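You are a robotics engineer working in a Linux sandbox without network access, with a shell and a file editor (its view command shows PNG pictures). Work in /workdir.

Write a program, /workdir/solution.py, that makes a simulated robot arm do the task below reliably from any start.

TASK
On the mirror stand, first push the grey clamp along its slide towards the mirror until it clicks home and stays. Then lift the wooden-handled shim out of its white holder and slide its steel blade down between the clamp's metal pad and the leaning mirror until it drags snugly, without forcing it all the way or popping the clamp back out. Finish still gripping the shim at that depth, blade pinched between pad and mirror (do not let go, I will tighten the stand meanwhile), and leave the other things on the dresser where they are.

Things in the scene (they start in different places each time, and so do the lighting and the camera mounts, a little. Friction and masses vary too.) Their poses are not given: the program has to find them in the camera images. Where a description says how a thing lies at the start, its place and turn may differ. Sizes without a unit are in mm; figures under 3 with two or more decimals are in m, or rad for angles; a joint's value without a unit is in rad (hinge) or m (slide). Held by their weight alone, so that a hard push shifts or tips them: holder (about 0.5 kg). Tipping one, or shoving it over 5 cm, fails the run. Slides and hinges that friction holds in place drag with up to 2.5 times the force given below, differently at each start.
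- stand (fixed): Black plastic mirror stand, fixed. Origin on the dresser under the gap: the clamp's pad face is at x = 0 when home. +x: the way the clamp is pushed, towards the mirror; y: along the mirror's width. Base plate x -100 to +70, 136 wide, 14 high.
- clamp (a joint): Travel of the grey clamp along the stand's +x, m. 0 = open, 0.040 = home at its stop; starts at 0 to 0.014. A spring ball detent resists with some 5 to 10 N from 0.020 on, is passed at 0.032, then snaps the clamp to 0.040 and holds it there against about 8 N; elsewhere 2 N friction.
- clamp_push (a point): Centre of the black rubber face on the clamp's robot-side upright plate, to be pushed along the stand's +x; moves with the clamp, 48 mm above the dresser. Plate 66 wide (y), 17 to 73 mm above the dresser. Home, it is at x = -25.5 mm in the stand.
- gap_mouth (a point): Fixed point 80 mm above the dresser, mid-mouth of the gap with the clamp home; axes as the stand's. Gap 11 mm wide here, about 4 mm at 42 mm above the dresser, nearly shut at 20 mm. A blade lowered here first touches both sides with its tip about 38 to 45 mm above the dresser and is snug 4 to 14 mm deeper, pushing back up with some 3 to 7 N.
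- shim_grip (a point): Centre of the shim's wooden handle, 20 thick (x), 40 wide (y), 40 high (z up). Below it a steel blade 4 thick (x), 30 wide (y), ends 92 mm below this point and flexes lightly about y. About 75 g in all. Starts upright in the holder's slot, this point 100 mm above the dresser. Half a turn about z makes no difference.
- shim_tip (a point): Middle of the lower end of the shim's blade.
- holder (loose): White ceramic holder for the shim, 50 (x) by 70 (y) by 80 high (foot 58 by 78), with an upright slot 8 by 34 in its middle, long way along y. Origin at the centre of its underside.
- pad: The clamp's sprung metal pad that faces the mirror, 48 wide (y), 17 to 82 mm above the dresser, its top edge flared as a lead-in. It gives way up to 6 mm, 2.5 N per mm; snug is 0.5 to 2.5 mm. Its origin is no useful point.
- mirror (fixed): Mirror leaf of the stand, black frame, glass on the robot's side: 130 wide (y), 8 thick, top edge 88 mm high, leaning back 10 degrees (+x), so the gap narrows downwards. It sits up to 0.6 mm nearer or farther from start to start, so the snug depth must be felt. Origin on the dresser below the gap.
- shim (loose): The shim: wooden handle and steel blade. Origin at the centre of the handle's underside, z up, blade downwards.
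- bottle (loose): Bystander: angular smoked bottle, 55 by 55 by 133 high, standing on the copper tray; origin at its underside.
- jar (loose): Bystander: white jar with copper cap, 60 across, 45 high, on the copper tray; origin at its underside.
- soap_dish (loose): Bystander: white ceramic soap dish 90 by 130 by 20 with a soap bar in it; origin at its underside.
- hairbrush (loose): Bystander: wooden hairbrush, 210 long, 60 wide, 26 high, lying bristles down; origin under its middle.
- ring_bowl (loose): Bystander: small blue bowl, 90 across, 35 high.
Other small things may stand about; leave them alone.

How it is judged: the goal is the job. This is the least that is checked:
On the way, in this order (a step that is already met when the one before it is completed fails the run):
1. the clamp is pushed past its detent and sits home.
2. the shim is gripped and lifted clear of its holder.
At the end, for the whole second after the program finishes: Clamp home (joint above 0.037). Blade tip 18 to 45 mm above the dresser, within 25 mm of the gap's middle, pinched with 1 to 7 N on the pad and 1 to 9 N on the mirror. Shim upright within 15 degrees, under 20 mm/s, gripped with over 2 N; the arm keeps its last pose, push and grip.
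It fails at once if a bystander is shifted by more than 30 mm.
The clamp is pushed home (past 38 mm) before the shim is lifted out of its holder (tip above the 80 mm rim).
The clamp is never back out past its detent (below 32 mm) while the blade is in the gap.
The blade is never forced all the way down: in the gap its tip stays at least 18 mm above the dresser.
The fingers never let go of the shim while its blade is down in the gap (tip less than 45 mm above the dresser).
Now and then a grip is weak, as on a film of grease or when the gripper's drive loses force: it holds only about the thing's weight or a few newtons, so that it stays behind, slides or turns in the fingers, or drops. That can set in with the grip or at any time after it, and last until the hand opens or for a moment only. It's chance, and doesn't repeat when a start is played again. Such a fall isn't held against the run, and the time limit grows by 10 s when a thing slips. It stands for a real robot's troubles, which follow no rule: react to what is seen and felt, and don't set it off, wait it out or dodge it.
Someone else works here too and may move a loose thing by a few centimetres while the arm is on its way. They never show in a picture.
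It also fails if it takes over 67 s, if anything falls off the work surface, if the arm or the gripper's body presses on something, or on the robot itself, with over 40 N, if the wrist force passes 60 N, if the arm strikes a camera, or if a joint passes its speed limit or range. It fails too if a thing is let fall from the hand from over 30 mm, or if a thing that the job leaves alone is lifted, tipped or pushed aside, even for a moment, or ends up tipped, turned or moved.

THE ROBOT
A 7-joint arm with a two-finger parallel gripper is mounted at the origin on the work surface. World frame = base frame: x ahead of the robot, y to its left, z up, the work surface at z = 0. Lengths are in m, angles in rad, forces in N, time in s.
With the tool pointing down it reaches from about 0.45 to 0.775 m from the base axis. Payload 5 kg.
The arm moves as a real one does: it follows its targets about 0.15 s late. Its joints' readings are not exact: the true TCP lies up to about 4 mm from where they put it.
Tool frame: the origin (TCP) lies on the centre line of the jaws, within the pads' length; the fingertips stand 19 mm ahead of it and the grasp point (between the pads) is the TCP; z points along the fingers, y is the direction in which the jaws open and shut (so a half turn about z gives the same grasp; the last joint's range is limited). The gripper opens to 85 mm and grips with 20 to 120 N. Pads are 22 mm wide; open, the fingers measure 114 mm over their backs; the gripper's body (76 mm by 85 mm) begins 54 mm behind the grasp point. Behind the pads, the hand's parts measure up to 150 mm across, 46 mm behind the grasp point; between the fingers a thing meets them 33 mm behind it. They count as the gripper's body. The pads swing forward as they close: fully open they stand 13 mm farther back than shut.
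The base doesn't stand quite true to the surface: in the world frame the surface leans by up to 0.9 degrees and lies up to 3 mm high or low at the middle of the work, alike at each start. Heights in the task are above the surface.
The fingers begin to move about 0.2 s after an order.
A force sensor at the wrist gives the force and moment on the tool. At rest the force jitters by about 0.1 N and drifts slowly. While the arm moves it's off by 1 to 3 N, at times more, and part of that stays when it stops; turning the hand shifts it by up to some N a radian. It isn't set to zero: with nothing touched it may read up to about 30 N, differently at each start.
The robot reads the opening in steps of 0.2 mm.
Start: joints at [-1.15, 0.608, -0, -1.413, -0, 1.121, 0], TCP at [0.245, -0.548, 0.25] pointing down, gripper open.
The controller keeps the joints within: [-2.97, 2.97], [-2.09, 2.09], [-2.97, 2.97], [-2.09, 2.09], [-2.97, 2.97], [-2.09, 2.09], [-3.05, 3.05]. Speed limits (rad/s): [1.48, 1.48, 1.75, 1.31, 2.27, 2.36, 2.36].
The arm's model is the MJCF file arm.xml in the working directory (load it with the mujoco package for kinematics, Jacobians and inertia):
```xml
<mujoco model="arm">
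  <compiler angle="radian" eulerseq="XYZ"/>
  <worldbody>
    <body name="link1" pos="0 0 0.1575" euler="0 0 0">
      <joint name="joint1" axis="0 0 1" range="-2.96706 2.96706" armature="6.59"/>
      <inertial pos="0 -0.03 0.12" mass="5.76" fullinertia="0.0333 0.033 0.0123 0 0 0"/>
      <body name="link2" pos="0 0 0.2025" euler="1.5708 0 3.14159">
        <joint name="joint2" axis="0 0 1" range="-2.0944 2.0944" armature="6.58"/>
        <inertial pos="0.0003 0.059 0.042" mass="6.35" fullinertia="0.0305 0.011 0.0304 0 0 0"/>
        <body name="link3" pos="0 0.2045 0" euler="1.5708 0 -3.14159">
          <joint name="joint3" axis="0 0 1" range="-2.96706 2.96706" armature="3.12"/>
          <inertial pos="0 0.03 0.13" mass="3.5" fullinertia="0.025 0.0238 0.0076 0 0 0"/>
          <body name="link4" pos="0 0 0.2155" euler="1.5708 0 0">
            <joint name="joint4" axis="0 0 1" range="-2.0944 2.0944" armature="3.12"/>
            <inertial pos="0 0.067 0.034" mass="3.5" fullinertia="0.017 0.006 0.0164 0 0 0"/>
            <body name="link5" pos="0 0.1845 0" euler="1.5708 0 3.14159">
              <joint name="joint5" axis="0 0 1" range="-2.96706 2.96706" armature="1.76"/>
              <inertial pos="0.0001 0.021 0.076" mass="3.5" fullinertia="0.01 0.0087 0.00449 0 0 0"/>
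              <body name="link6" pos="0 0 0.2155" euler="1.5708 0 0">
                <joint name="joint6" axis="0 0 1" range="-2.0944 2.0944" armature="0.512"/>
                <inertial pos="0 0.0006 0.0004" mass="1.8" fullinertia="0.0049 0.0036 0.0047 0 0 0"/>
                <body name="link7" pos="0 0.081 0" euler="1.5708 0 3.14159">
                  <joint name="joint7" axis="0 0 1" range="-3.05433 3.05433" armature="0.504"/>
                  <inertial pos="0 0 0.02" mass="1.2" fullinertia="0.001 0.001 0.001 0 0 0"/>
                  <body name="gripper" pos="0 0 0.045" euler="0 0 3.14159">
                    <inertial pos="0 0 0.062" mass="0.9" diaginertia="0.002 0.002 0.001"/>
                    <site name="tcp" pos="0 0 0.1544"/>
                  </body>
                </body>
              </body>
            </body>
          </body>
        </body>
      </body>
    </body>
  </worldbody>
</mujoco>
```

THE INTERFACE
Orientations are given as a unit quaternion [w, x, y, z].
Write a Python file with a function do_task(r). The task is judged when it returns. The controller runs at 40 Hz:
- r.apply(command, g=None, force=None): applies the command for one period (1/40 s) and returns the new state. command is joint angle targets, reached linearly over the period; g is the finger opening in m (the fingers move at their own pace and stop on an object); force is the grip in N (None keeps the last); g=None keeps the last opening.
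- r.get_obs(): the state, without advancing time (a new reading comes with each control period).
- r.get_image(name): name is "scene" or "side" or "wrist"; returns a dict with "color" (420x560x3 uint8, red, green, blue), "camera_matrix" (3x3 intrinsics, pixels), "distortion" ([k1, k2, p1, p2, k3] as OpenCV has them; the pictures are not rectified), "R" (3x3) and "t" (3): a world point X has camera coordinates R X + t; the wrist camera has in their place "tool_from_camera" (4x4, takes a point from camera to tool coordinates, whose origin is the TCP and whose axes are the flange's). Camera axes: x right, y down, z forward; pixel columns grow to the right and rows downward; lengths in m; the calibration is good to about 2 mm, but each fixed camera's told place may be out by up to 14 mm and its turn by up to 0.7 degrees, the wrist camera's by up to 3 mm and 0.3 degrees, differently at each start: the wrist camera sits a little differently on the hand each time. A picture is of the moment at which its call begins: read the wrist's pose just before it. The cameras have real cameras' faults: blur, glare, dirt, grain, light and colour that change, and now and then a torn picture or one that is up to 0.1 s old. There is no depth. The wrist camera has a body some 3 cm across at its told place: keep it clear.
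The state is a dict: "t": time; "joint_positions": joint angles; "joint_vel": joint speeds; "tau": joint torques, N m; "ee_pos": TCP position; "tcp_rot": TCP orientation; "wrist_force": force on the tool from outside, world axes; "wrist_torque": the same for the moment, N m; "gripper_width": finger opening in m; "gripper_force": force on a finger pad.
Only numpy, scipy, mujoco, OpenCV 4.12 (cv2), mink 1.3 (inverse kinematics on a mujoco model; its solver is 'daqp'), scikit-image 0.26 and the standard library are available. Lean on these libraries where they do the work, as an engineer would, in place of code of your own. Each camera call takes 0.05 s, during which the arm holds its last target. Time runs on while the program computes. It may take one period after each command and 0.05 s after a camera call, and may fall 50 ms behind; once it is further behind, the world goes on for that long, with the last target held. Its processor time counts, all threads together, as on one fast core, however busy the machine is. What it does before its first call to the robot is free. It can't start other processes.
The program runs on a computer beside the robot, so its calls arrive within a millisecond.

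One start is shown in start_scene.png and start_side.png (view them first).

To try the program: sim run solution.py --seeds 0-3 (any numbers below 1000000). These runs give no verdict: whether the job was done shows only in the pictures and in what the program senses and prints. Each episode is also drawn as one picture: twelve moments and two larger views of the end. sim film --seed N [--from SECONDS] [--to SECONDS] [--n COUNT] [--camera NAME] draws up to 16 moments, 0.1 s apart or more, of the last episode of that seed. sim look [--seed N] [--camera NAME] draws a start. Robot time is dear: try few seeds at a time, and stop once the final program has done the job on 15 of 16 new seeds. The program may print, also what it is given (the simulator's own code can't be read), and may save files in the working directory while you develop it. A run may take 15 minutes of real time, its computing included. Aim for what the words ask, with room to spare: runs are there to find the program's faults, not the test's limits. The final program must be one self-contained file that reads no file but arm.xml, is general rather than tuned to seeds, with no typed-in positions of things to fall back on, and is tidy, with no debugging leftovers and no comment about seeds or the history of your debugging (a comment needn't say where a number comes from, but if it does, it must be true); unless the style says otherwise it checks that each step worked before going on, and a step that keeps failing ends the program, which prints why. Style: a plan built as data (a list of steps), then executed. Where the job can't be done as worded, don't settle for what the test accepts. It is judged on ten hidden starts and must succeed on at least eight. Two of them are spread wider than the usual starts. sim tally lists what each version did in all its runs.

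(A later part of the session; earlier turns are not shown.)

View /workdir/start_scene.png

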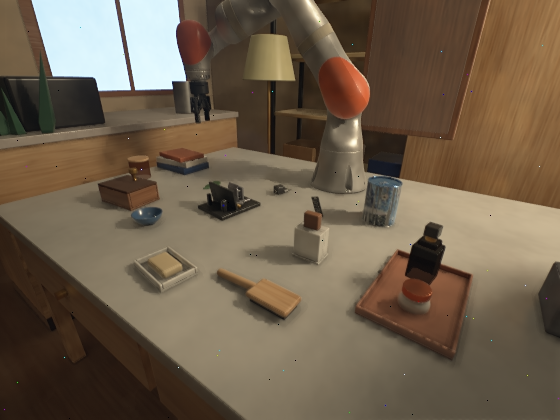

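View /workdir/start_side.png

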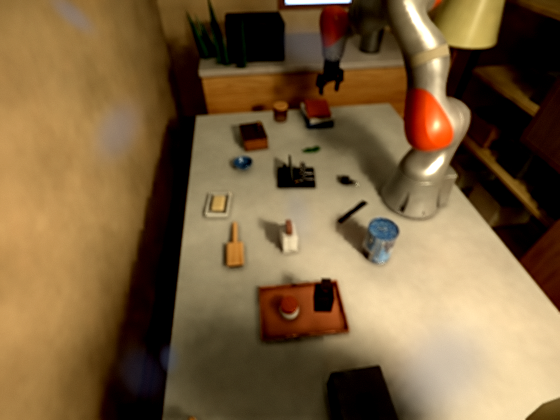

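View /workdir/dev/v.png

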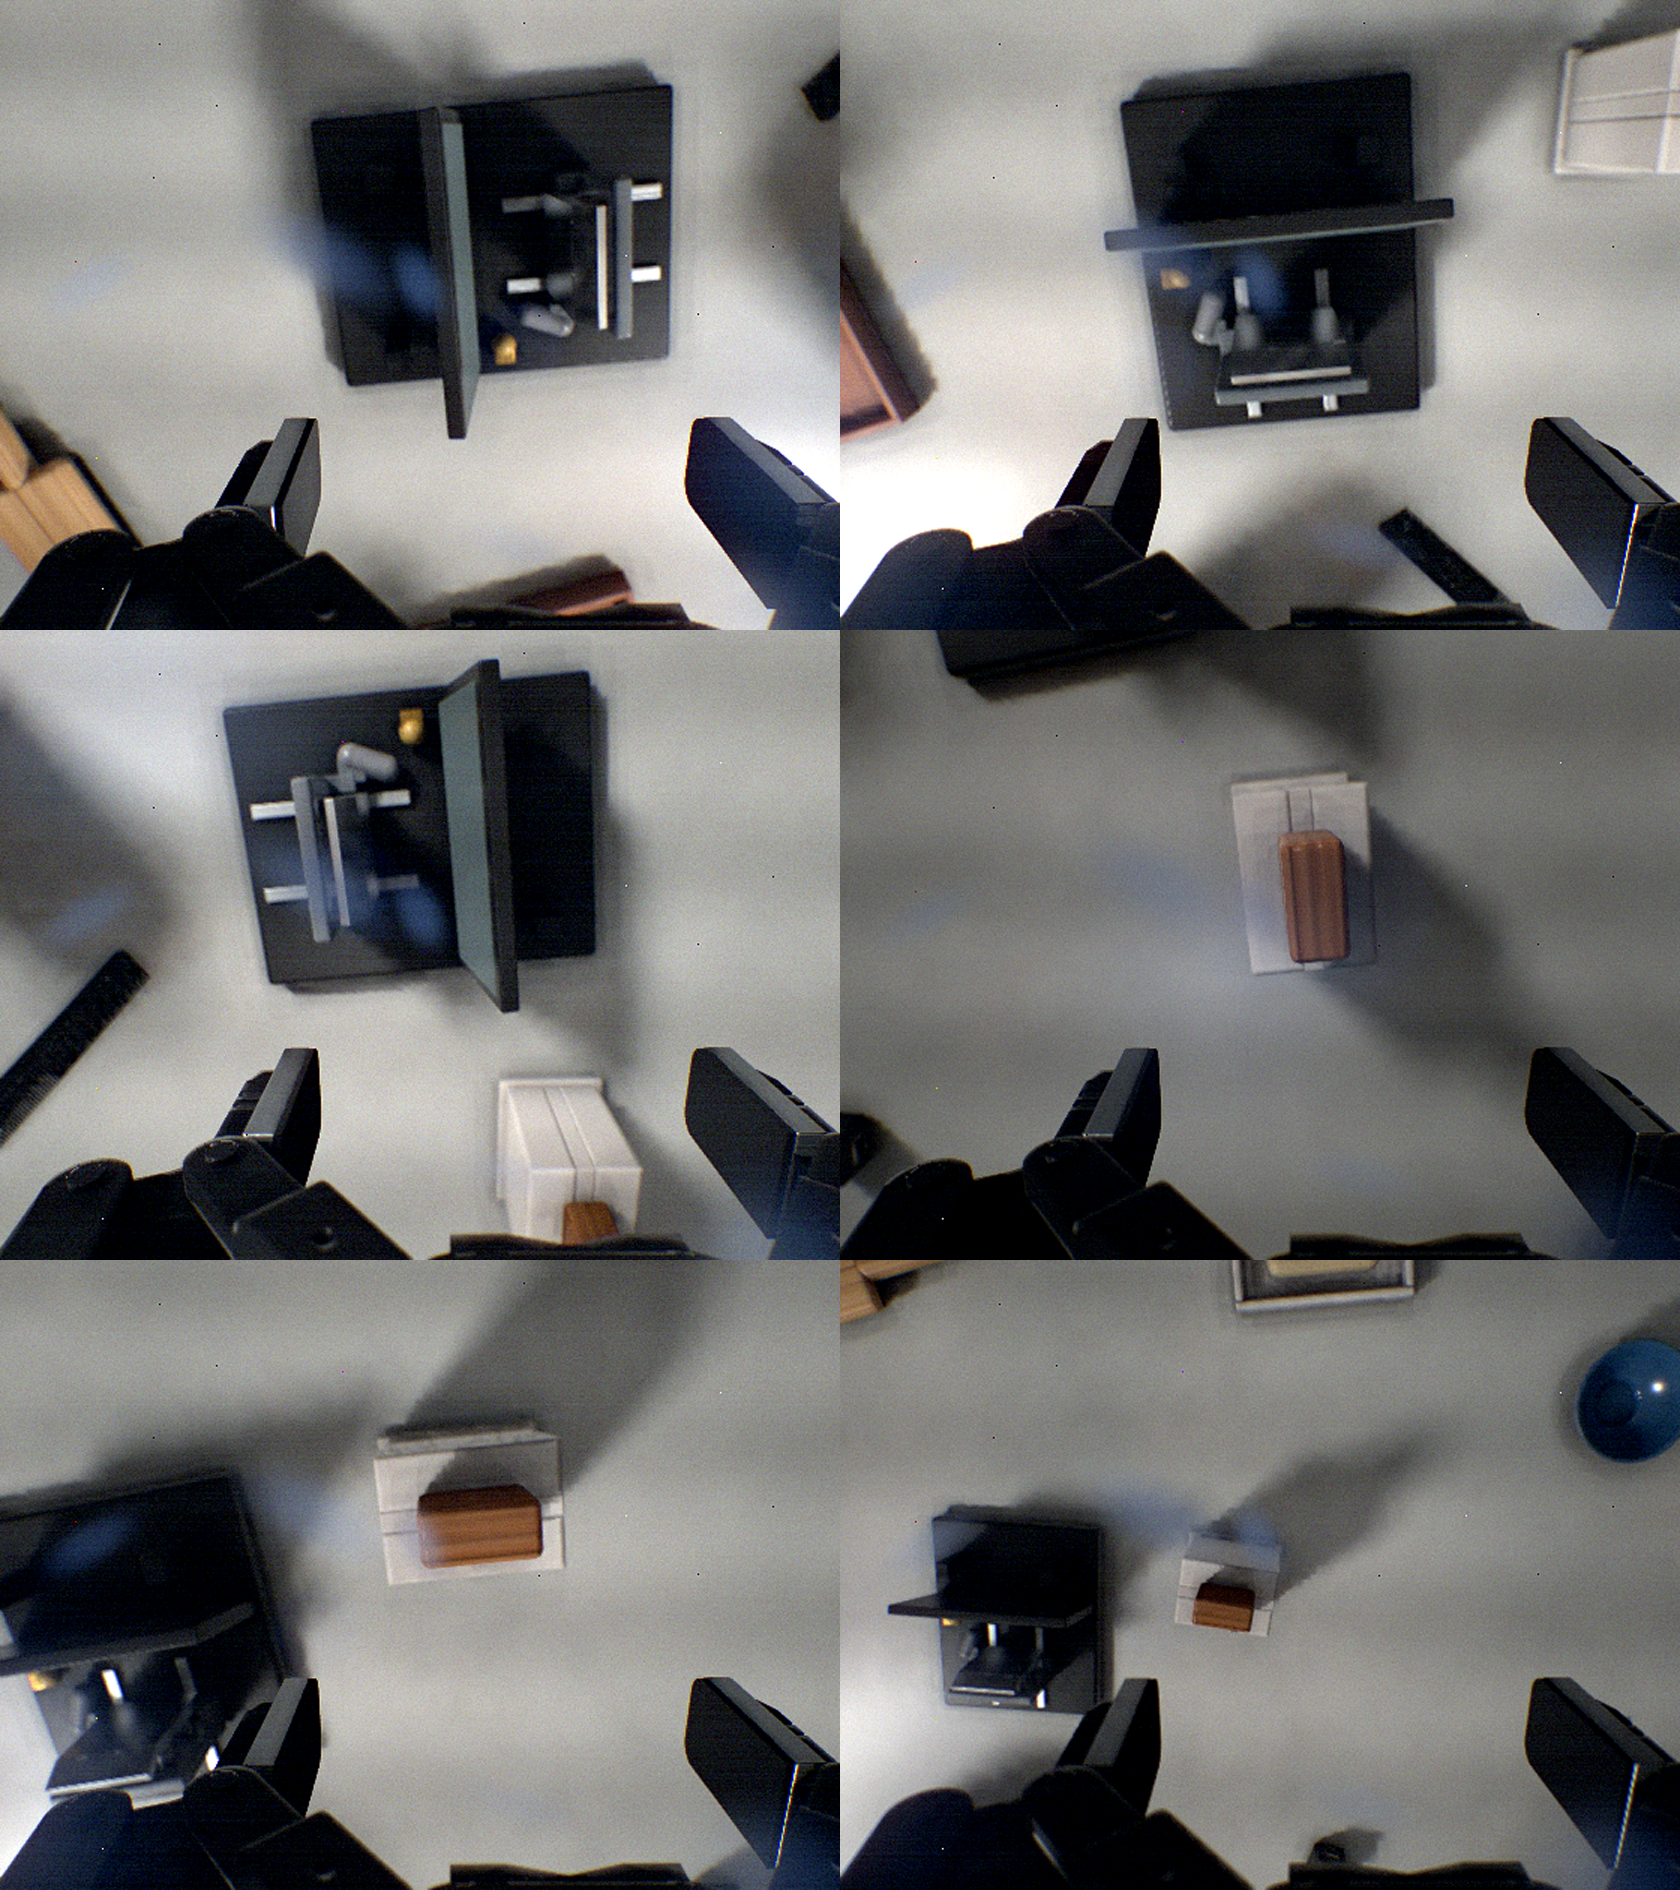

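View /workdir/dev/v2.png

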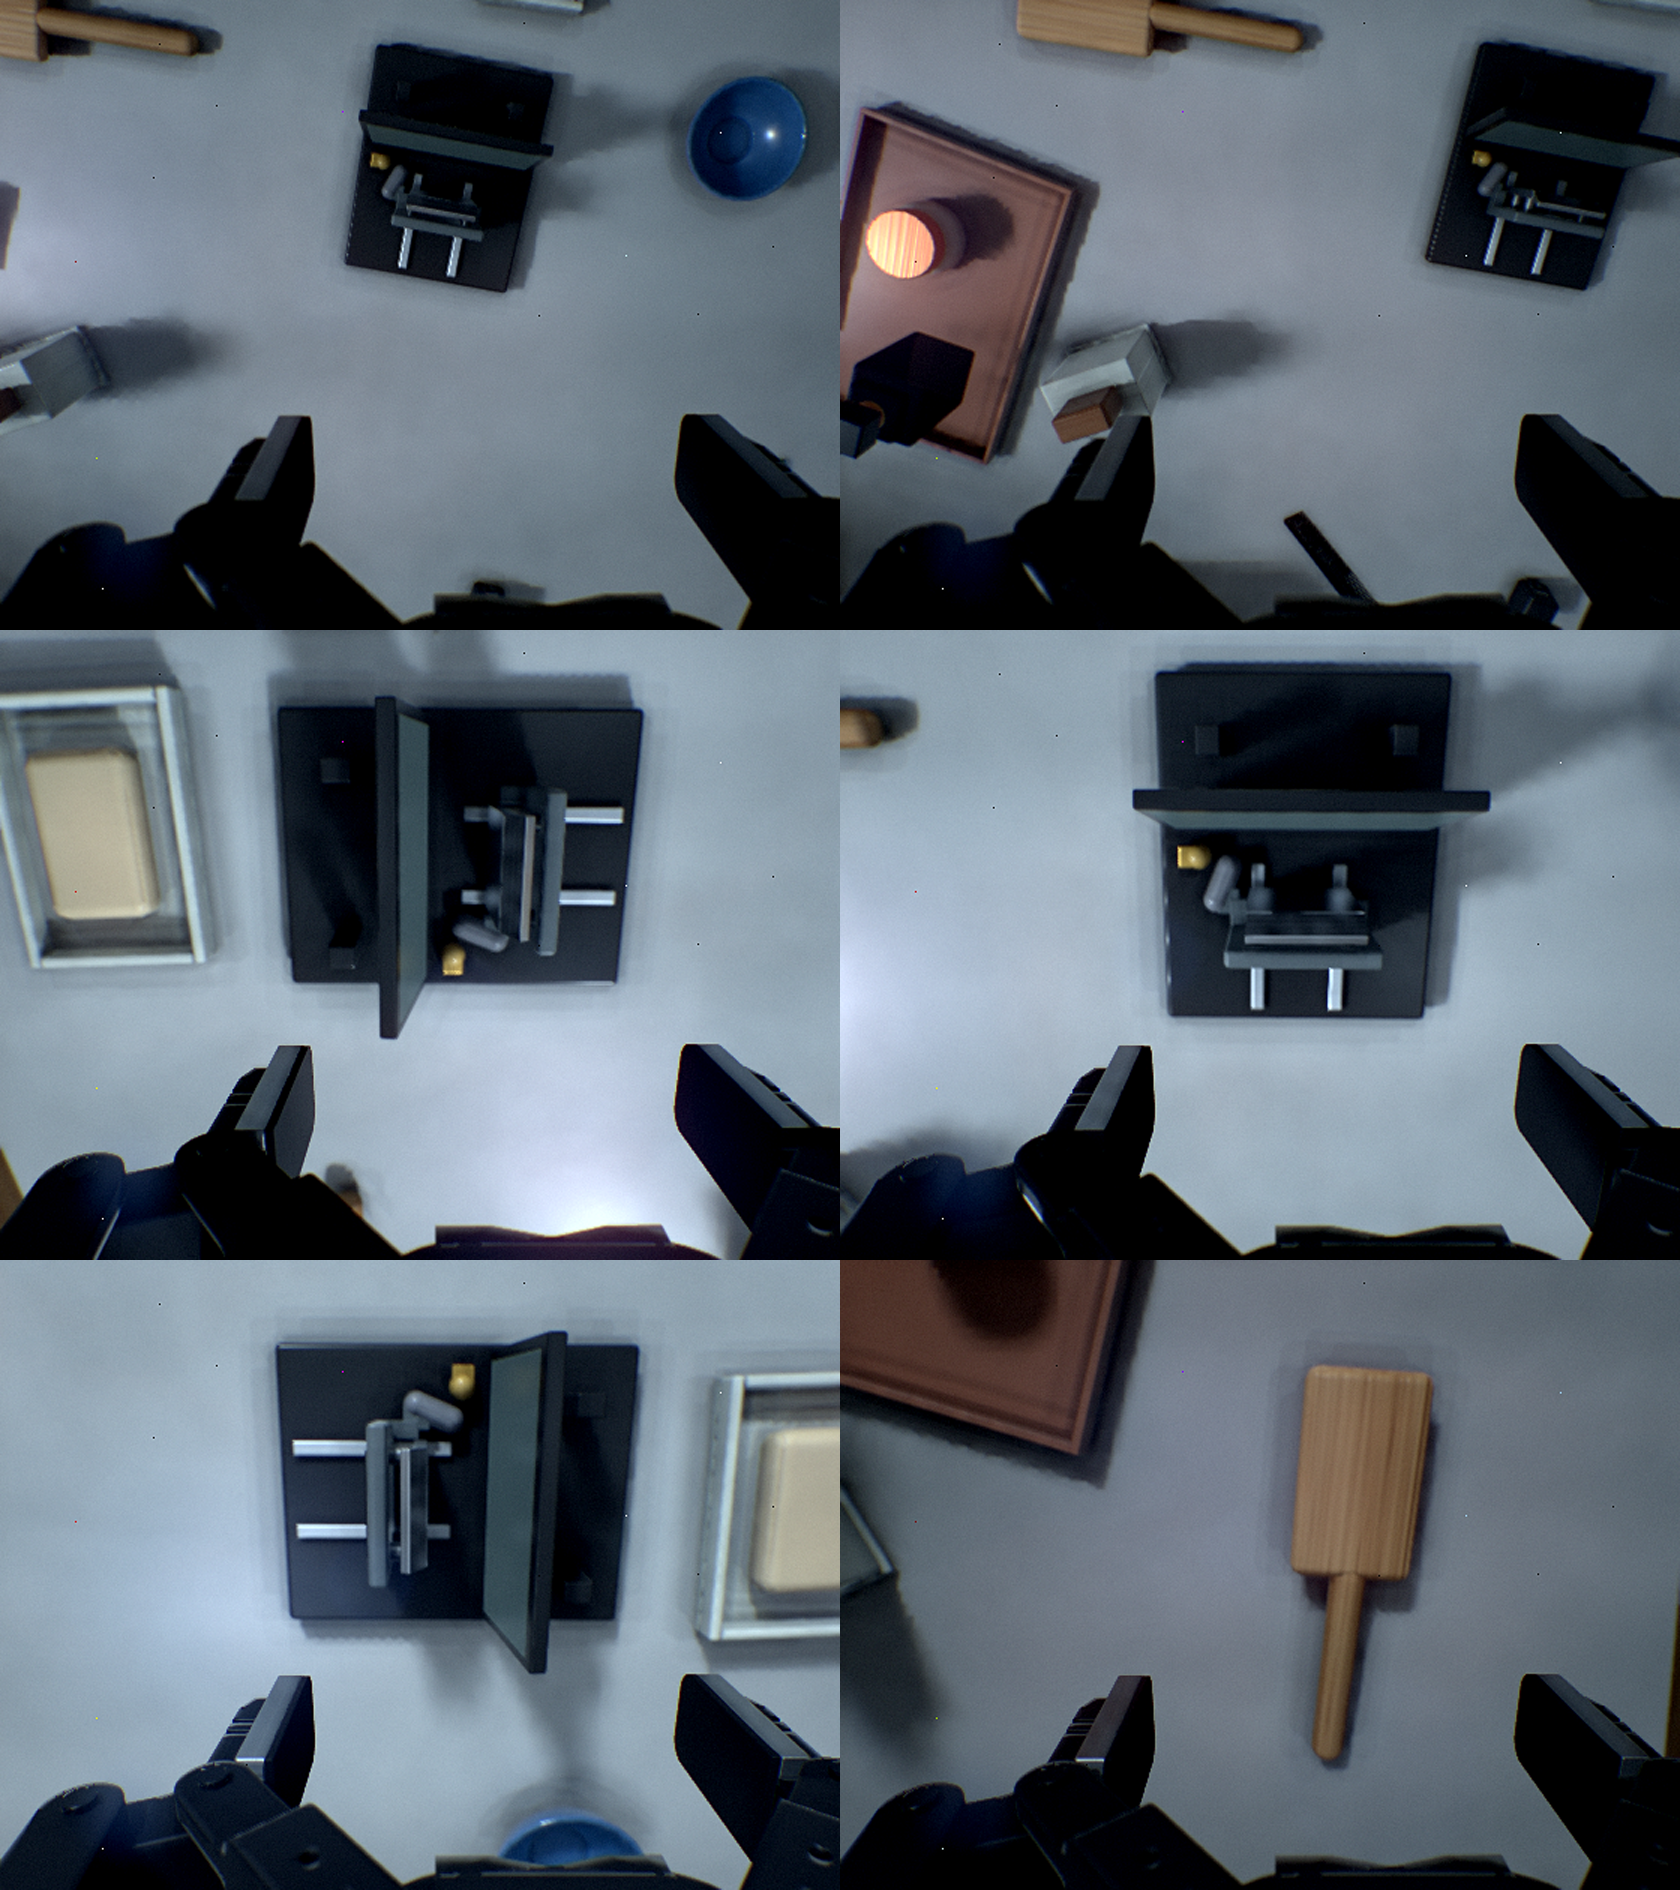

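```bash
cd /workdir; cat > dev/fit.py <<'EOF'
from scipy.optimize import least_squares
from scipy.ndimage import map_coordinates
import itertools
MM=1e-3
def T_of(v):
    T=np.eye(4); T[:3,:3]=Rot.from_rotvec(v[3:6]).as_matrix(); T[:3,3]=v[:3]; return T
def xf(T,X): return X@T[:3,:3].T+T[:3,3]
class Box:
    def __init__(s,lo,hi,sign,frame=np.eye(4),bevel=0):
        s.half=(np.array(hi)-lo)*MM/2; s.T=frame@T_of(np.r_[(np.array(hi)+lo)*MM/2,0,0,0]); s.inv=np.linalg.inv(s.T); s.sign=sign; s.bevel=bevel*MM
    def hit(s,eye,P,grow=0):
        e=xf(s.inv,eye); dd=xf(s.inv,P)-e; dd[dd==0]=1e-12
        a=(-s.half-grow-e)/dd; b=(s.half+grow-e)/dd
        tn=np.minimum(a,b).max(1); tf=np.maximum(a,b).min(1)
        return np.where(tn<tf,tn,np.inf)
    def outline(s,eye,step):
        e=xf(s.inv,eye); P=[];D=[];O=[]
        for k in range(3):
            i,j=(k+1)%3,(k+2)%3
            for si,sj in itertools.product((-1,1),repeat=2):
                if (si*e[i]>s.half[i])==(sj*e[j]>s.half[j]): continue
                L=s.half[k]-s.bevel-1*MM; n=max(int(2*L/step),1); p=np.zeros((n,3)); p[:,k]=(np.arange(n)+.5)/n*2*L-L
                c=np.zeros(3); c[i]=si*(s.half[i]-s.bevel); c[j]=sj*(s.half[j]-s.bevel)
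                dk=np.eye(3)[k]; o=np.cross(dk,c-e); o/=np.linalg.norm(o); o*=np.sign(o[i]*si+o[j]*sj)
                P.append(p+c+o*s.bevel); O.append(np.tile(o,(n,1))); D.append(np.tile(dk,(n,1)))
        R=s.T[:3,:3]
        return xf(s.T,np.vstack(P)),np.vstack(D)@R.T,np.vstack(O)@R.T
class WV:
    def __init__(s,im):
        s.img=im['color']; s.K=im['camera_matrix']; s.D=im['distortion']; p,R=fk(im['obs']['joint_positions'])
        s.tool=np.eye(4); s.tool[:3,:3]=R; s.tool[:3,3]=p; s.cam=s.tool@im['tool_from_camera']
        f=cv2.GaussianBlur(cv2.medianBlur(s.img,3).astype(np.float32),(0,0),0.7); f/=np.median(f[:280:4,::4].reshape(-1,3),0)
        s.light=np.sqrt(f.mean(2)); s.red=(f[...,0]-f[...,2])/(f[...,0]+f[...,2]+0.15)
    def camT(s,m): return s.cam@T_of(m)
    def proj(s,X,m):
        T=s.camT(m); Y=(X-T[:3,3])@T[:3,:3]; x=Y[...,:2]/Y[...,2:]; r2=np.minimum((x*x).sum(-1,keepdims=True),1.)
        return x*(1+s.D[0]*r2+s.D[1]*r2**2+s.D[4]*r2**3)*[s.K[0,0],s.K[1,1]]+s.K[:2,2]
def poseT(p):
    T=np.eye(4); T[:3,:3]=Rot.from_euler('xyz',p[3:6]).as_matrix(); T[:3,3]=p[:3]; return T
def match(v,boxes,T,m,chan,reach,step,thr):
    eye=xf(np.linalg.inv(T),v.camT(m)[:3,3]); out=[]
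    for b in boxes:
        if not b.sign: continue
        P,D,O=b.outline(eye,step); ok=np.ones(len(P),bool)
        for c in boxes:
            if c is b: continue
            h=c.hit(eye,P,1.5*MM); ok&= ~np.isfinite(h) if c.sign==b.sign else (h>0.97)
        out.append((P[ok],D[ok],O[ok],np.full(ok.sum(),b.sign)))
    P,D,O,sg=[np.concatenate(x) for x in zip(*out)]
    uv=v.proj(xf(T,P),m); t=v.proj(xf(T,P+D*MM),m)-uv; n=np.c_[t[:,1],-t[:,0]]; n/=np.linalg.norm(n,axis=1,keepdims=True)
    n*=np.sign(((v.proj(xf(T,P+O*MM),m)-uv)*n).sum(1))[:,None]
    ok=(uv[:,0]>4)&(uv[:,0]<555)&(uv[:,1]>4)&(uv[:,1]<272); P,uv,n,sg=P[ok],uv[ok],n[ok],sg[ok]
    s=np.arange(-reach-1,reach+1.01,.5); G=uv[:,None]+s[None,:,None]*n[:,None]; tt=np.c_[n[:,1],-n[:,0]][:,None]
    prof=sum(map_coordinates(getattr(v,chan),(G+k*tt)[...,::-1].transpose(2,0,1),order=1,mode='nearest') for k in(-1.5,0,1.5))/3
    g=(prof[:,:-2]-prof[:,2:])*sg[:,None]; k=g[:,1:-1].argmax(1)+1; I=np.arange(len(k)); a,b,c=g[I,k-1],g[I,k],g[I,k+1]
    good=(b>thr)&(b>=a)&(b>=c); off=s[k+1]+.25*(a-c)/np.minimum(a-2*b+c,-1e-9)
    return P[good],(uv+off[:,None]*n)[good],n[good],len(P)
def fit(V,boxes,p0,ps,m0,ms,chan,step,thr,reaches=(14,9,5,3,3)):
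    x=np.r_[p0,m0]; x0=x.copy(); sig=np.r_[ps,ms]
    for reach in reaches:
        M=[match(v,boxes,poseT(x[:6]),x[6:],chan,reach,step,thr) for v in V]
        def res(x):
            T=poseT(x[:6]); return np.concatenate([((v.proj(xf(T,P),x[6:])-uv)*n).sum(1) for v,(P,uv,n,_) in zip(V,M)])
        e=res(x); J=np.array([(res(x+1e-5*dx)-e)/1e-5 for dx in np.eye(12)]).T; dx=np.zeros(12); c=max(reach/4,.7)
        for it in range(6):
            w=1/(1+((e+J@dx)/c)**2)/9
            dx=np.linalg.solve(J.T@(w[:,None]*J)+np.diag(sig**-2.),-J.T@(w*e)-(x-x0)/sig**2)
        x=x+dx
    e=res(x)
    return x[:6],x[6:],(abs(e)<1.5).sum()/sum(k[3] for k in M),np.median(abs(e)),M
LEAN=T_of(np.array([0,0,.0193,0,np.radians(10),0]))
STAND=[Box([-100,-68,0],[70,68,14],-1),Box([0,-65,-5],[8,65,70],-1,LEAN)]
HANDLE=[Box([-10,-20,-20],[10,20,20],1,bevel=2)]
def draw(v,boxes,p,m,M=None,sc=2):
    im=cv2.resize((255*(v.img[...,::-1]/255.)**.6).astype(np.uint8),None,fx=sc,fy=sc,interpolation=cv2.INTER_CUBIC); T=poseT(p); eye=xf(np.linalg.inv(T),v.camT(m)[:3,3])
    for b in boxes:
        for u in v.proj(xf(T,b.outline(eye,.002)[0]),m): cv2.circle(im,tuple(int(a) for a in np.round((u+.5)*sc-.5)),0,(0,0,255),-1)
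    if M:
        for u in M[1]: cv2.circle(im,tuple(int(a) for a in np.round((u+.5)*sc-.5)),1,(0,255,0),-1)
    return im
EOF
cat > dev/t1.py <<'EOF'
for f in ['base','vis0','fit']: exec(open('dev/%s.py'%f).read())
import glob
np.set_printoptions(precision=2,suppress=True,linewidth=150)
U=np.array([1e3]*3+[57.3]*3); rect=[]; ims=[]
for f in sorted(glob.glob('dev/data/e2*')):
    S=pickle.load(open(f,'rb')); st,h=rough([View(s) for s in S[:2]]); V=[WV(s) for s in S[:7]]
    p0=np.array([st[1]+.015*np.cos(st[3]),st[2]+.015*np.sin(st[3]),0,0,0,st[3]]); t=time.time()
    p,mm,q,med,M=fit(V[2:5],STAND,p0,[.03,.03,.005,.015,.015,.3],np.zeros(6),[.002]*3+[.004]*3,'light',.004,.02,(24,16,9,5,3,3))
    print(f,p*U,mm*U,q,med,time.time()-t)
    for k in (2,3,4):
        p2,_,q,med,_=fit(V[k:k+1],STAND,p,[.03,.03,1e-5,1e-5,1e-5,.3],mm,[1e-6]*6,'light',.004,.02,(3,3)); print('   single',(p2-p)*U,q,med)
    ph,_,q,med,Mh=fit(V[5:7],HANDLE,np.array([h[1],h[2],.1,0,0,h[3]]),[.03,.03,.005,.005,.005,.3],mm,[1e-6]*6,'red',.002,.02,(24,16,9,5,3,3)); print('  handle',ph*U,q,med)
    ims.append([draw(V[2+k],STAND,p,mm,M[k])[:600,280:1000] for k in (0,1)]+[draw(V[5],HANDLE,ph,mm,Mh[0])[:600,450:850]])
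    row=[]
    for k,z in ((3,.017),(2,.073),(4,.073)):
        X,Y=np.meshgrid(np.arange(-.11,.03,.00025),np.arange(.05,-.05,-.00025)); uv=V[k].proj(xf(poseT(p),np.dstack([X,Y,0*X+z])),mm).astype(np.float32)
        im=cv2.remap((255*(V[k].img[...,::-1]/255.)**.6).astype(np.uint8),uv[...,0],uv[...,1],cv2.INTER_CUBIC); im[::40,::4]=(0,255,255); im[::4,::40]=(0,255,255); im[::2,440]=(0,0,255); row.append(im)
    rect.append(np.hstack(row))
cv2.imwrite('dev/v.png',np.vstack([np.hstack(r) for r in ims[:3]])); cv2.imwrite('dev/v2.png',np.vstack(rect))
EOF
python dev/t1.py
```

View /workdir/dev/v.png

View /workdir/dev/v2.png

```text
dev/data/e2_520_372.pkl [ 525.47 -125.79   -3.63   -0.26    0.31    8.94] [ 0.28  1.25 -0.25 -0.09  0.02  0.01] 0.932 0.30669923870526694 0.07541346549987793
   single [ 0.    0.18 -0.   -0.    0.   -0.05] 0.9575757575757575 0.36076587119074743
   single [ 0.1  -0.12  0.    0.    0.   -0.05] 0.8786127167630058 0.20116824645982312
   single [-0.11  0.   -0.    0.   -0.    0.09] 0.9753086419753086 0.27441389921585824
  handle [515.6   91.32  95.8   -0.02   0.07  -0.59] 0.7134146341463414 0.5207292448824693
dev/data/e2_520_616.pkl [516.93 127.41  -1.85  -0.17   0.27  -4.43] [ 0.43 -0.46 -0.44  0.06  0.05  0.01] 0.9403973509933775 0.2660139144936631 0.06142306327819824
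   single [-0.11  0.07 -0.   -0.   -0.    0.09] 0.9459459459459459 0.31477869601161707
   single [ 0.21  0.09  0.    0.   -0.   -0.05] 0.9428571428571428 0.2982320264082414
   single [-0.02 -0.09 -0.   -0.    0.   -0.01] 0.9454545454545454 0.22394534535870542
  handle [543.21 -54.99  98.3   -0.03   0.01  -8.59] 0.774390243902439 0.5112666338693467
dev/data/e2_540_720.pkl [553.18 221.79  -6.63  -0.29   0.29 -16.05] [ 0.86  0.05 -1.09 -0.03  0.1   0.02] 0.8818737270875764 0.27786701512275547 0.06582355499267578
   single [-0.08  0.09 -0.   -0.   -0.   -0.01] 0.9559748427672956 0.23011515536357252
   single [ 0.33  0.05  0.   -0.    0.    0.08] 0.8070175438596491 0.325547733665563
   single [-0.1  -0.15  0.   -0.    0.   -0.04] 0.9751552795031055 0.19792611031110072
  handle [ 522.88 -180.67   96.69   -0.02    0.02  -17.85] 0.8475609756097561 0.3459410622602549
dev/data/e2_656_400.pkl [ 670.03 -104.1    -2.3    -0.52    0.29  -10.26] [ 1.48 -0.73 -0.59  0.02  0.1   0.01] 0.9022403258655805 0.25710871953235326 0.06354904174804688
   single [-0.    0.14 -0.   -0.    0.    0.05] 0.9386503067484663 0.2265657968504147
   single [ 0.13 -0.03 -0.   -0.    0.   -0.02] 0.8488372093023255 0.1966315831893425
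   single [-0.11 -0.04  0.   -0.    0.   -0.  ] 0.9358974358974359 0.2613744586169213
  handle [752.99 243.34  99.78  -0.    -0.02 -10.44] 0.23780487804878048 0.5330759236302698
```

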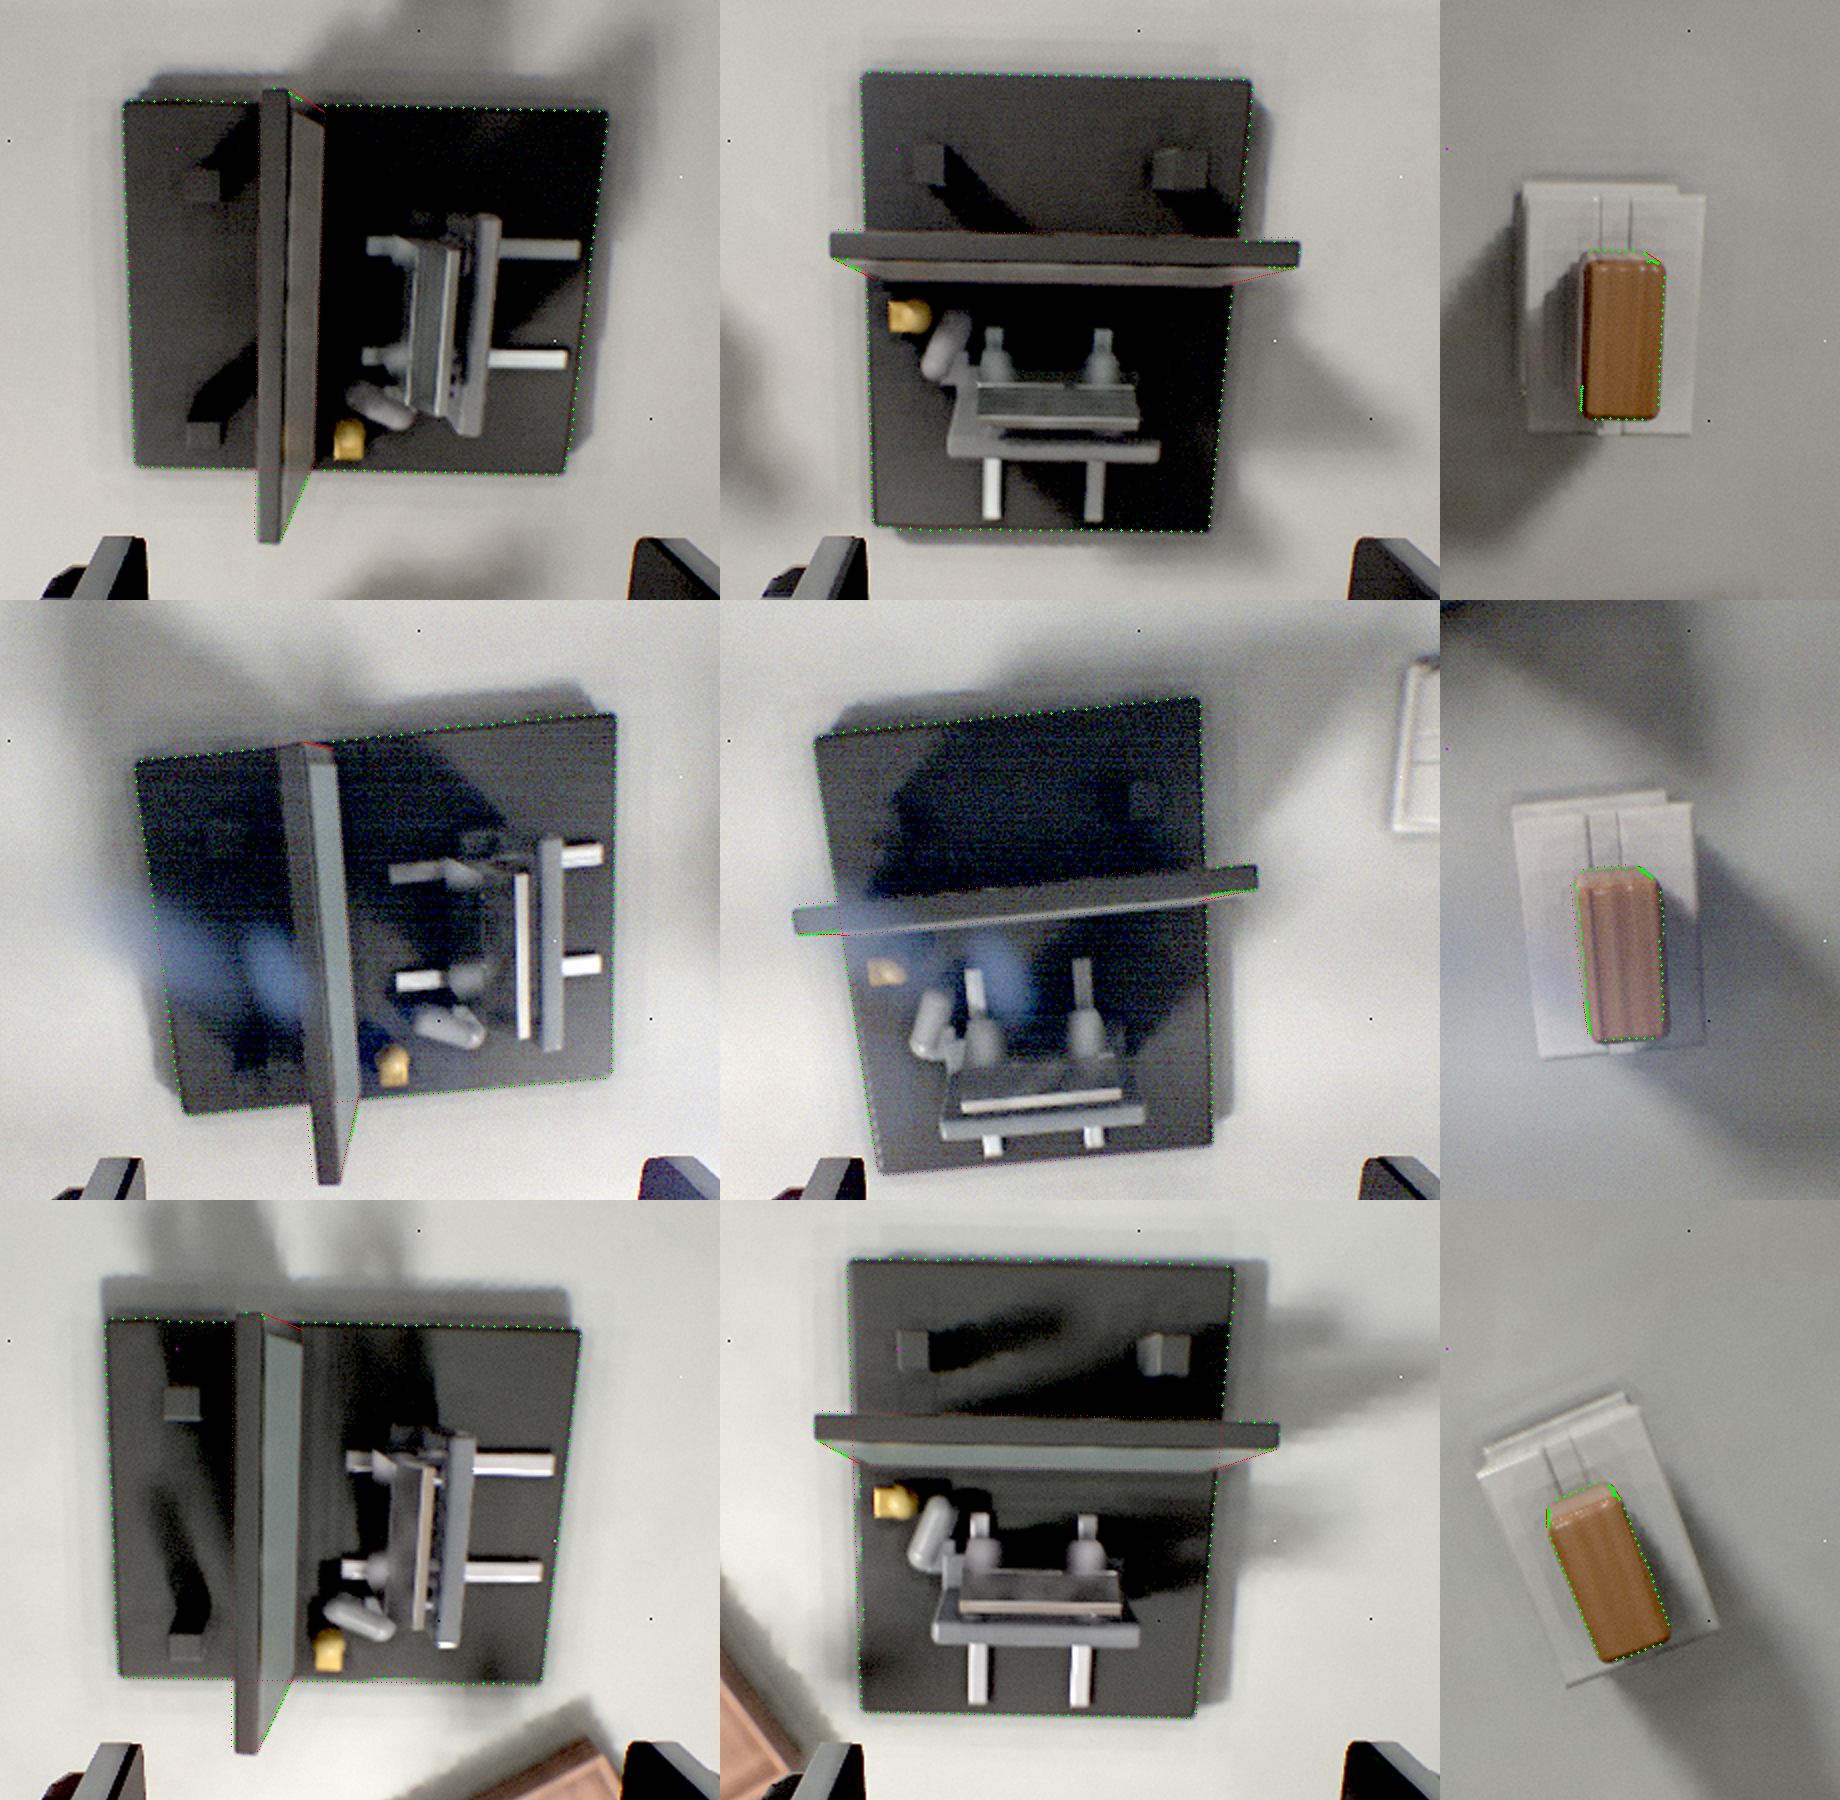

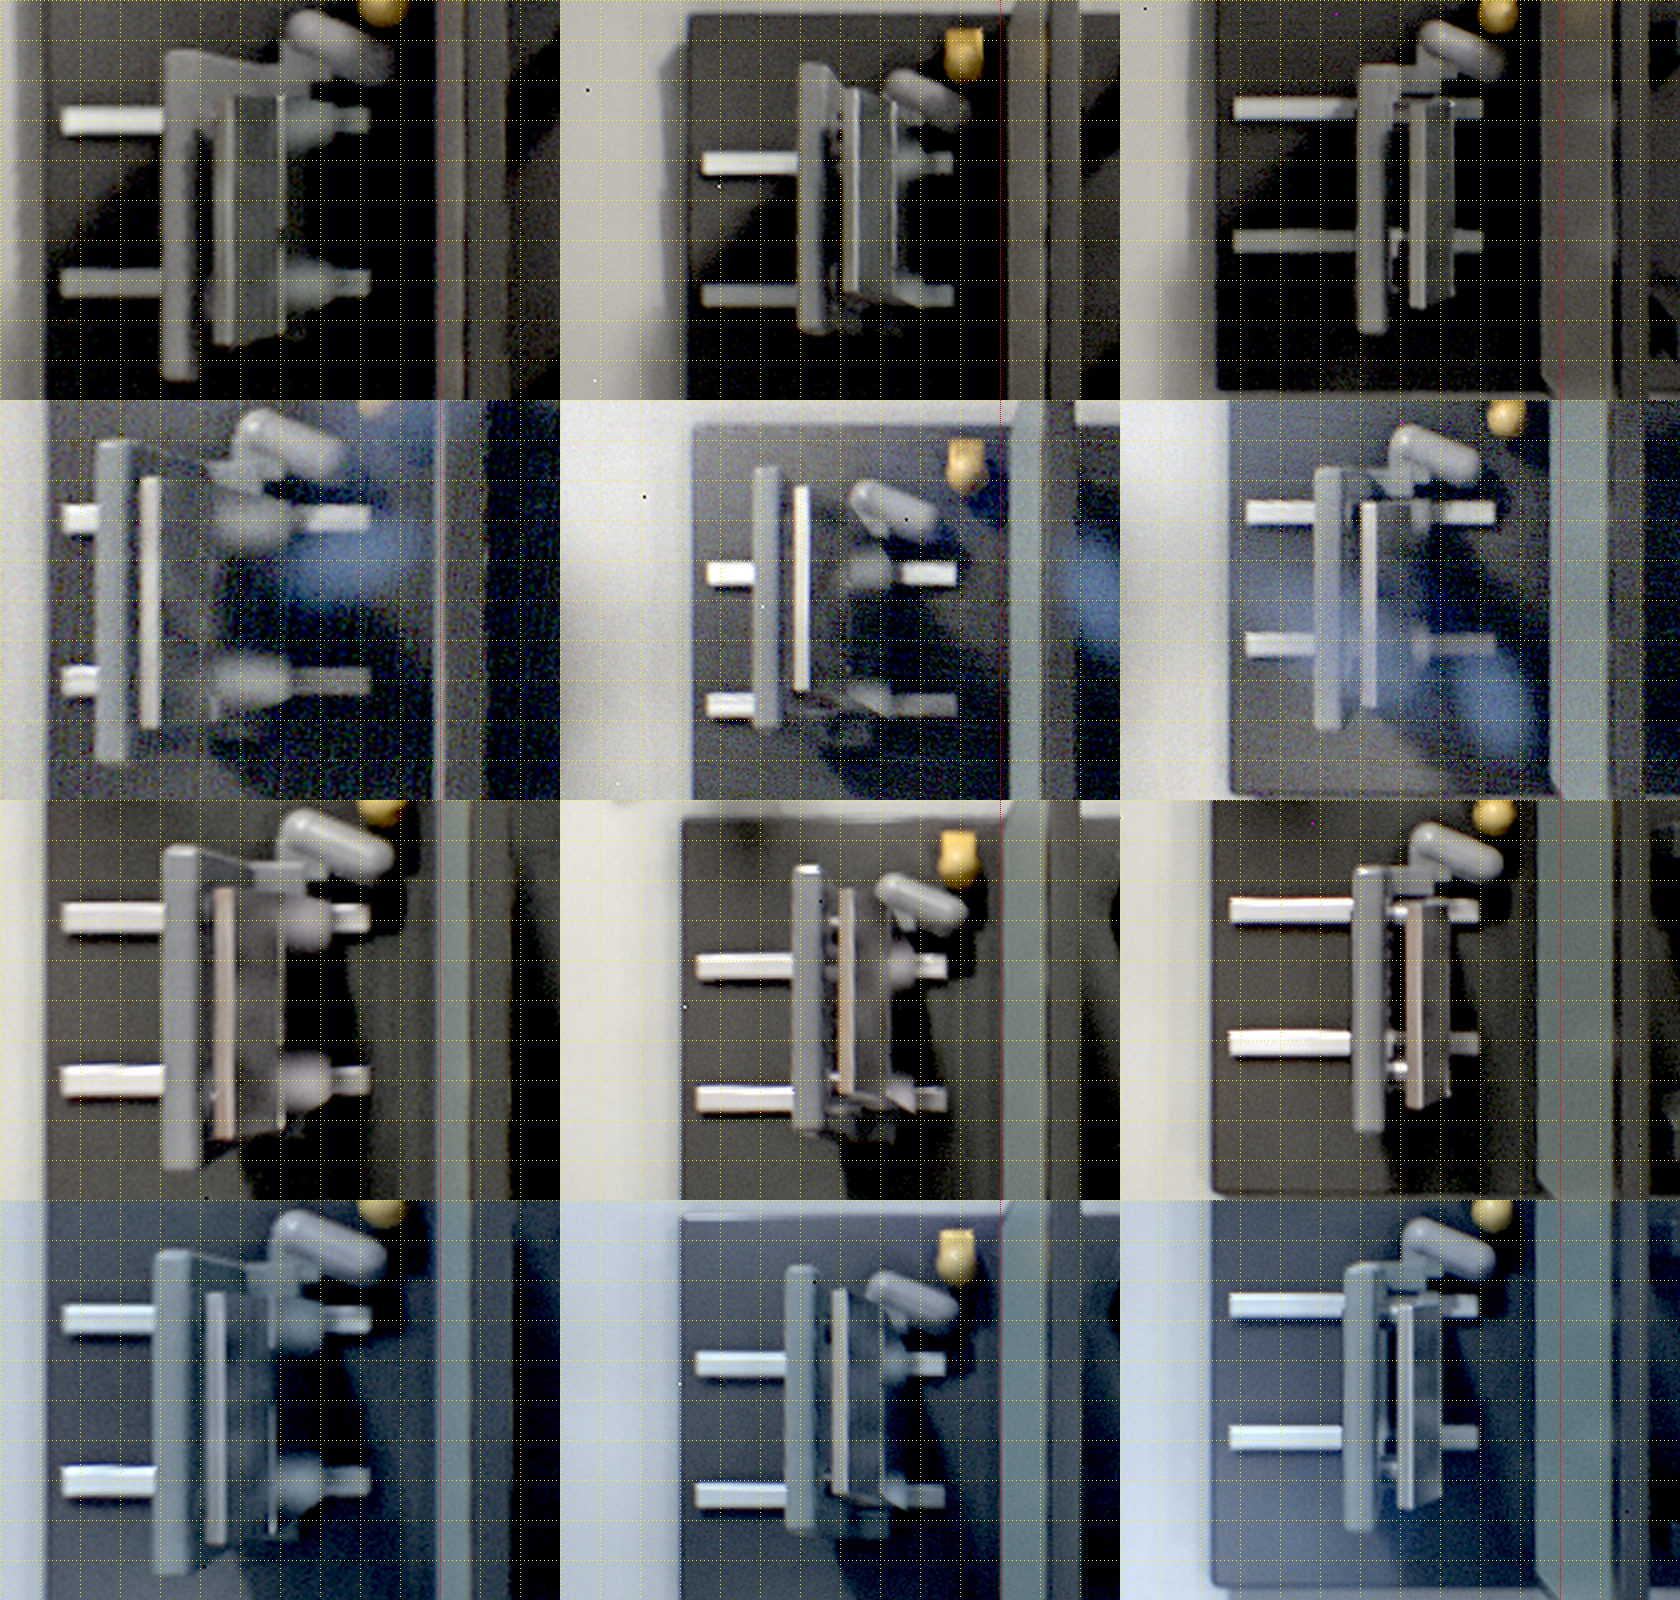

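```bash
cd /workdir; cat > dev/e3_body.py <<'EOF'
def P4(p,yaw):
    T=np.eye(4); T[:3,:3]=down(yaw); T[:3,3]=p; return T
def do_task(r):
    L=[];S=[]; st_={'q':np.array(r.get_obs()['joint_positions']),'tag':''}
    def ap(q,**k):
        o=r.apply(q,**k); L.append(dict(o,cmd=fk(q)[0],tag=st_['tag'])); st_['q']=q; return o
    def wait(T,**k):
        for i in range(int(T*40)): o=ap(st_['q'],**k)
        return o
    def goto(T,**k):
        q=st_['q']; p0,R0=fk(q); y0=np.arctan2(R0[1,0],R0[0,0]); y1=np.arctan2(T[1,0],T[0,0]); q1=q
        for s in np.linspace(0,1,6): q1=ik(q1,p0+(T[:3,3]-p0)*s,down(y0+(y1-y0)*s))
        q1=ik(q1,T[:3,3],T[:3,:3]); n=int(40*max(0.7,np.max(np.abs(q1-q)/np.array([1.48,1.48,1.75,1.31,2.27,2.36,2.36]))*1.875/0.8))
        for i in range(1,n+1):
            s=i/n; s=s**3*(10-15*s+6*s*s); ap(q+(q1-q)*s,**k)
        wait(.35)
    def line(T,v,stop=None,smooth=True):
        p0,R0=fk(st_['q']); n=int(40*np.linalg.norm(T[:3,3]-p0)/v)+1
        for i in range(1,n+1):
            s=i/n
            if smooth: s=s*s*(3-2*s)
            o=ap(ik(st_['q'],p0+(T[:3,3]-p0)*s,T[:3,:3]))
            if stop and stop(o): return True
    def sn():
        S.append(snap(r,'wrist')); S[-1]['tag']=st_['tag']; return S[-1]
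    for y in (-.17,0,.17): goto(P4((.62,y,.52),0)); sn()
    st,h=rough([View(s) for s in S]); print(st,h)
    for dy in [np.pi/2,-np.pi/2,0]:
        a=st[3]+dy; goto(P4((st[1]-0.04*np.cos(a),st[2]-0.04*np.sin(a),.19),a)); sn()
    p0=np.array([st[1]+.015*np.cos(st[3]),st[2]+.015*np.sin(st[3]),0,0,0,st[3]])
    p,mm,q,med,M=fit([WV(s) for s in S[3:6]],STAND,p0,[.03,.03,.005,.015,.015,.3],np.zeros(6),[.002]*3+[.004]*3,'light',.004,.02,(24,16,9,5,3,3)); print(p,mm,q)
    TS=poseT(p); st_['tag']='prepush'
    goto(TS@P4((-.086,0,.13),0),g=0,force=40); line(TS@P4((-.086,0,.058),0),.07); f0=wait(.4)['wrist_force']; sn()
    st_['tag']='push'; F=lambda o:-(o['wrist_force']-f0)@TS[:3,0]
    line(TS@P4((-.041,0,.058),0),.02,lambda o:F(o)>28,False); wait(.4)
    line(TS@P4((-.034,0,.058),0),.004,lambda o:F(o)>12,False); wait(.4); sn()
    st_['tag']='back'; line(TS@P4((-.05,0,.058),0),.03); line(TS@P4((-.05,0,.19),0),.12)
    for dy in [0,-np.pi/2]:
        a=h[3]+dy; goto(P4((h[1]-0.04*np.cos(a),h[2]-0.04*np.sin(a),.18),a),g=.06); sn()
    ph,_,q,med,Mh=fit([WV(s) for s in S[-2:]],HANDLE,np.array([h[1],h[2],.1,p[3],p[4],h[3]]),[.03,.03,.005,.005,.005,.3],mm,[1e-6]*6,'red',.002,.02,(24,16,9,5,3,3)); print(ph,q)
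    TH=poseT(ph); G=P4((0,0,.006),-np.pi/2); up=lambda z:T_of(np.array([0,0,z,0,0,0]))
    st_['tag']='grasp'; goto(TH@up(.045)@G); sn(); line(TH@G,.06); wait(.3); sn(); wait(1.0,g=0,force=60); sn()
    st_['tag']='lift'; line(TH@up(.1)@G,.08); wait(.3); sn()
    at=lambda z:TS@T_of(np.array([.002,0,z+.092,0,0,0]))@G
    st_['tag']='carry'; goto(at(.108)); sn(); line(at(.055),.04); f0=wait(.5)['wrist_force']; sn()
    st_['tag']='insert'; line(at(.029),.006,lambda o:(o['wrist_force']-f0)[2]>7,False); wait(1); sn()
    pickle.dump(dict(S=S,L=L,p=p,mm=mm,ph=ph),open('dev/data/e3_%d_%d.pkl'%(st[1]*1000,st[2]*1000+500),'wb'))
EOF
cat dev/base.py dev/vis0.py dev/fit.py dev/e3_body.py > dev/e3.py; sim run dev/e3.py --seeds 5-7; ls -t dev/data; python -c "import matplotlib"
```

```text
seed 5: ran (38.79 s, 0.17 s of it while the program computed)
  peaks (forces smoothed over 0.04 s; joint_speed as a share of its limit): {'wrist_N': 18.37, 'joint_speed': 0.79}
  printed:
    (np.float32(0.7675927), np.float64(0.5120000000000002), np.float64(-0.13199999999999967), np.float64(0.17453292519943295)) (np.float32(0.87961966), np.float64(0.5175000000000001), np.float64(0.09000000000000041), np.float64(0.0))
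    [ 0.52555393 -0.12573928 -0.00365594 -0.00489499  0.00482898  0.15651727] [ 0.00020165  0.00126374 -0.00024712 -0.00146813  0.00068998  0.00026251] 0.9558232931726908
    [ 0.51551254  0.09156933  0.09549194 -0.00509837  0.00552644 -0.01360549] 0.6463414634146342
seed 6: ran (38.58 s, 0.16 s of it while the program computed)
  peaks (forces smoothed over 0.04 s; joint_speed as a share of its limit): {'wrist_N': 20.69, 'joint_speed': 0.8}
  printed:
    (np.float32(0.6486558), np.float64(0.5040000000000002), np.float64(0.11600000000000055), np.float64(0.0)) (np.float32(0.88723576), np.float64(0.5450000000000002), np.float64(-0.054999999999999716), np.float64(-0.2617993877991494))
    [ 0.5170895   0.12759915 -0.00185653 -0.00287131  0.00330411 -0.07638642] [ 0.00034168 -0.00056451 -0.00047008  0.00057976  0.00098128  0.00017309] 0.9190283400809717
    [ 0.54343535 -0.05462601  0.09920178 -0.00244928  0.00482751 -0.16631204] 0.7682926829268293
seed 7: ran (39.13 s, 0.16 s of it while the program computed)
  peaks (forces smoothed over 0.04 s; joint_speed as a share of its limit): {'wrist_N': 22.5, 'joint_speed': 0.8}
  printed:
    (np.float32(0.7936584), np.float64(0.6560000000000004), np.float64(-0.10399999999999965), np.float64(-0.17453292519943295)) (np.float32(0.7459068), np.float64(0.4900000000000001), np.float64(0.2425000000000005), np.float64(0.2617993877991494))
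    [ 0.67004465 -0.10404202 -0.00238402 -0.00934662  0.00513718 -0.1790748 ] [ 0.00148943 -0.00073339 -0.00060506  0.00052696  0.00184601  0.00027158] 0.9354838709677419
    [ 0.49296087  0.2442435   0.09512533 -0.00948886  0.0070298   0.33204318] 0.725609756097561
seed 5 drawn, picture: /workdir/pics/film_8_5.png
seed 6 drawn, picture: /workdir/pics/film_8_6.png
seed 7 drawn, picture: /workdir/pics/film_8_7.png
3 run
e3_656_396.pkl
e3_504_616.pkl
e3_512_368.pkl
e2_540_720.pkl
e2_520_616.pkl
e2_656_400.pkl
e2_520_372.pkl
e1_211738.pkl
Traceback (most recent call last):
  File "<string>", line 1, in <module>
    import matplotlib
ModuleNotFoundError: No module named 'matplotlib'
```

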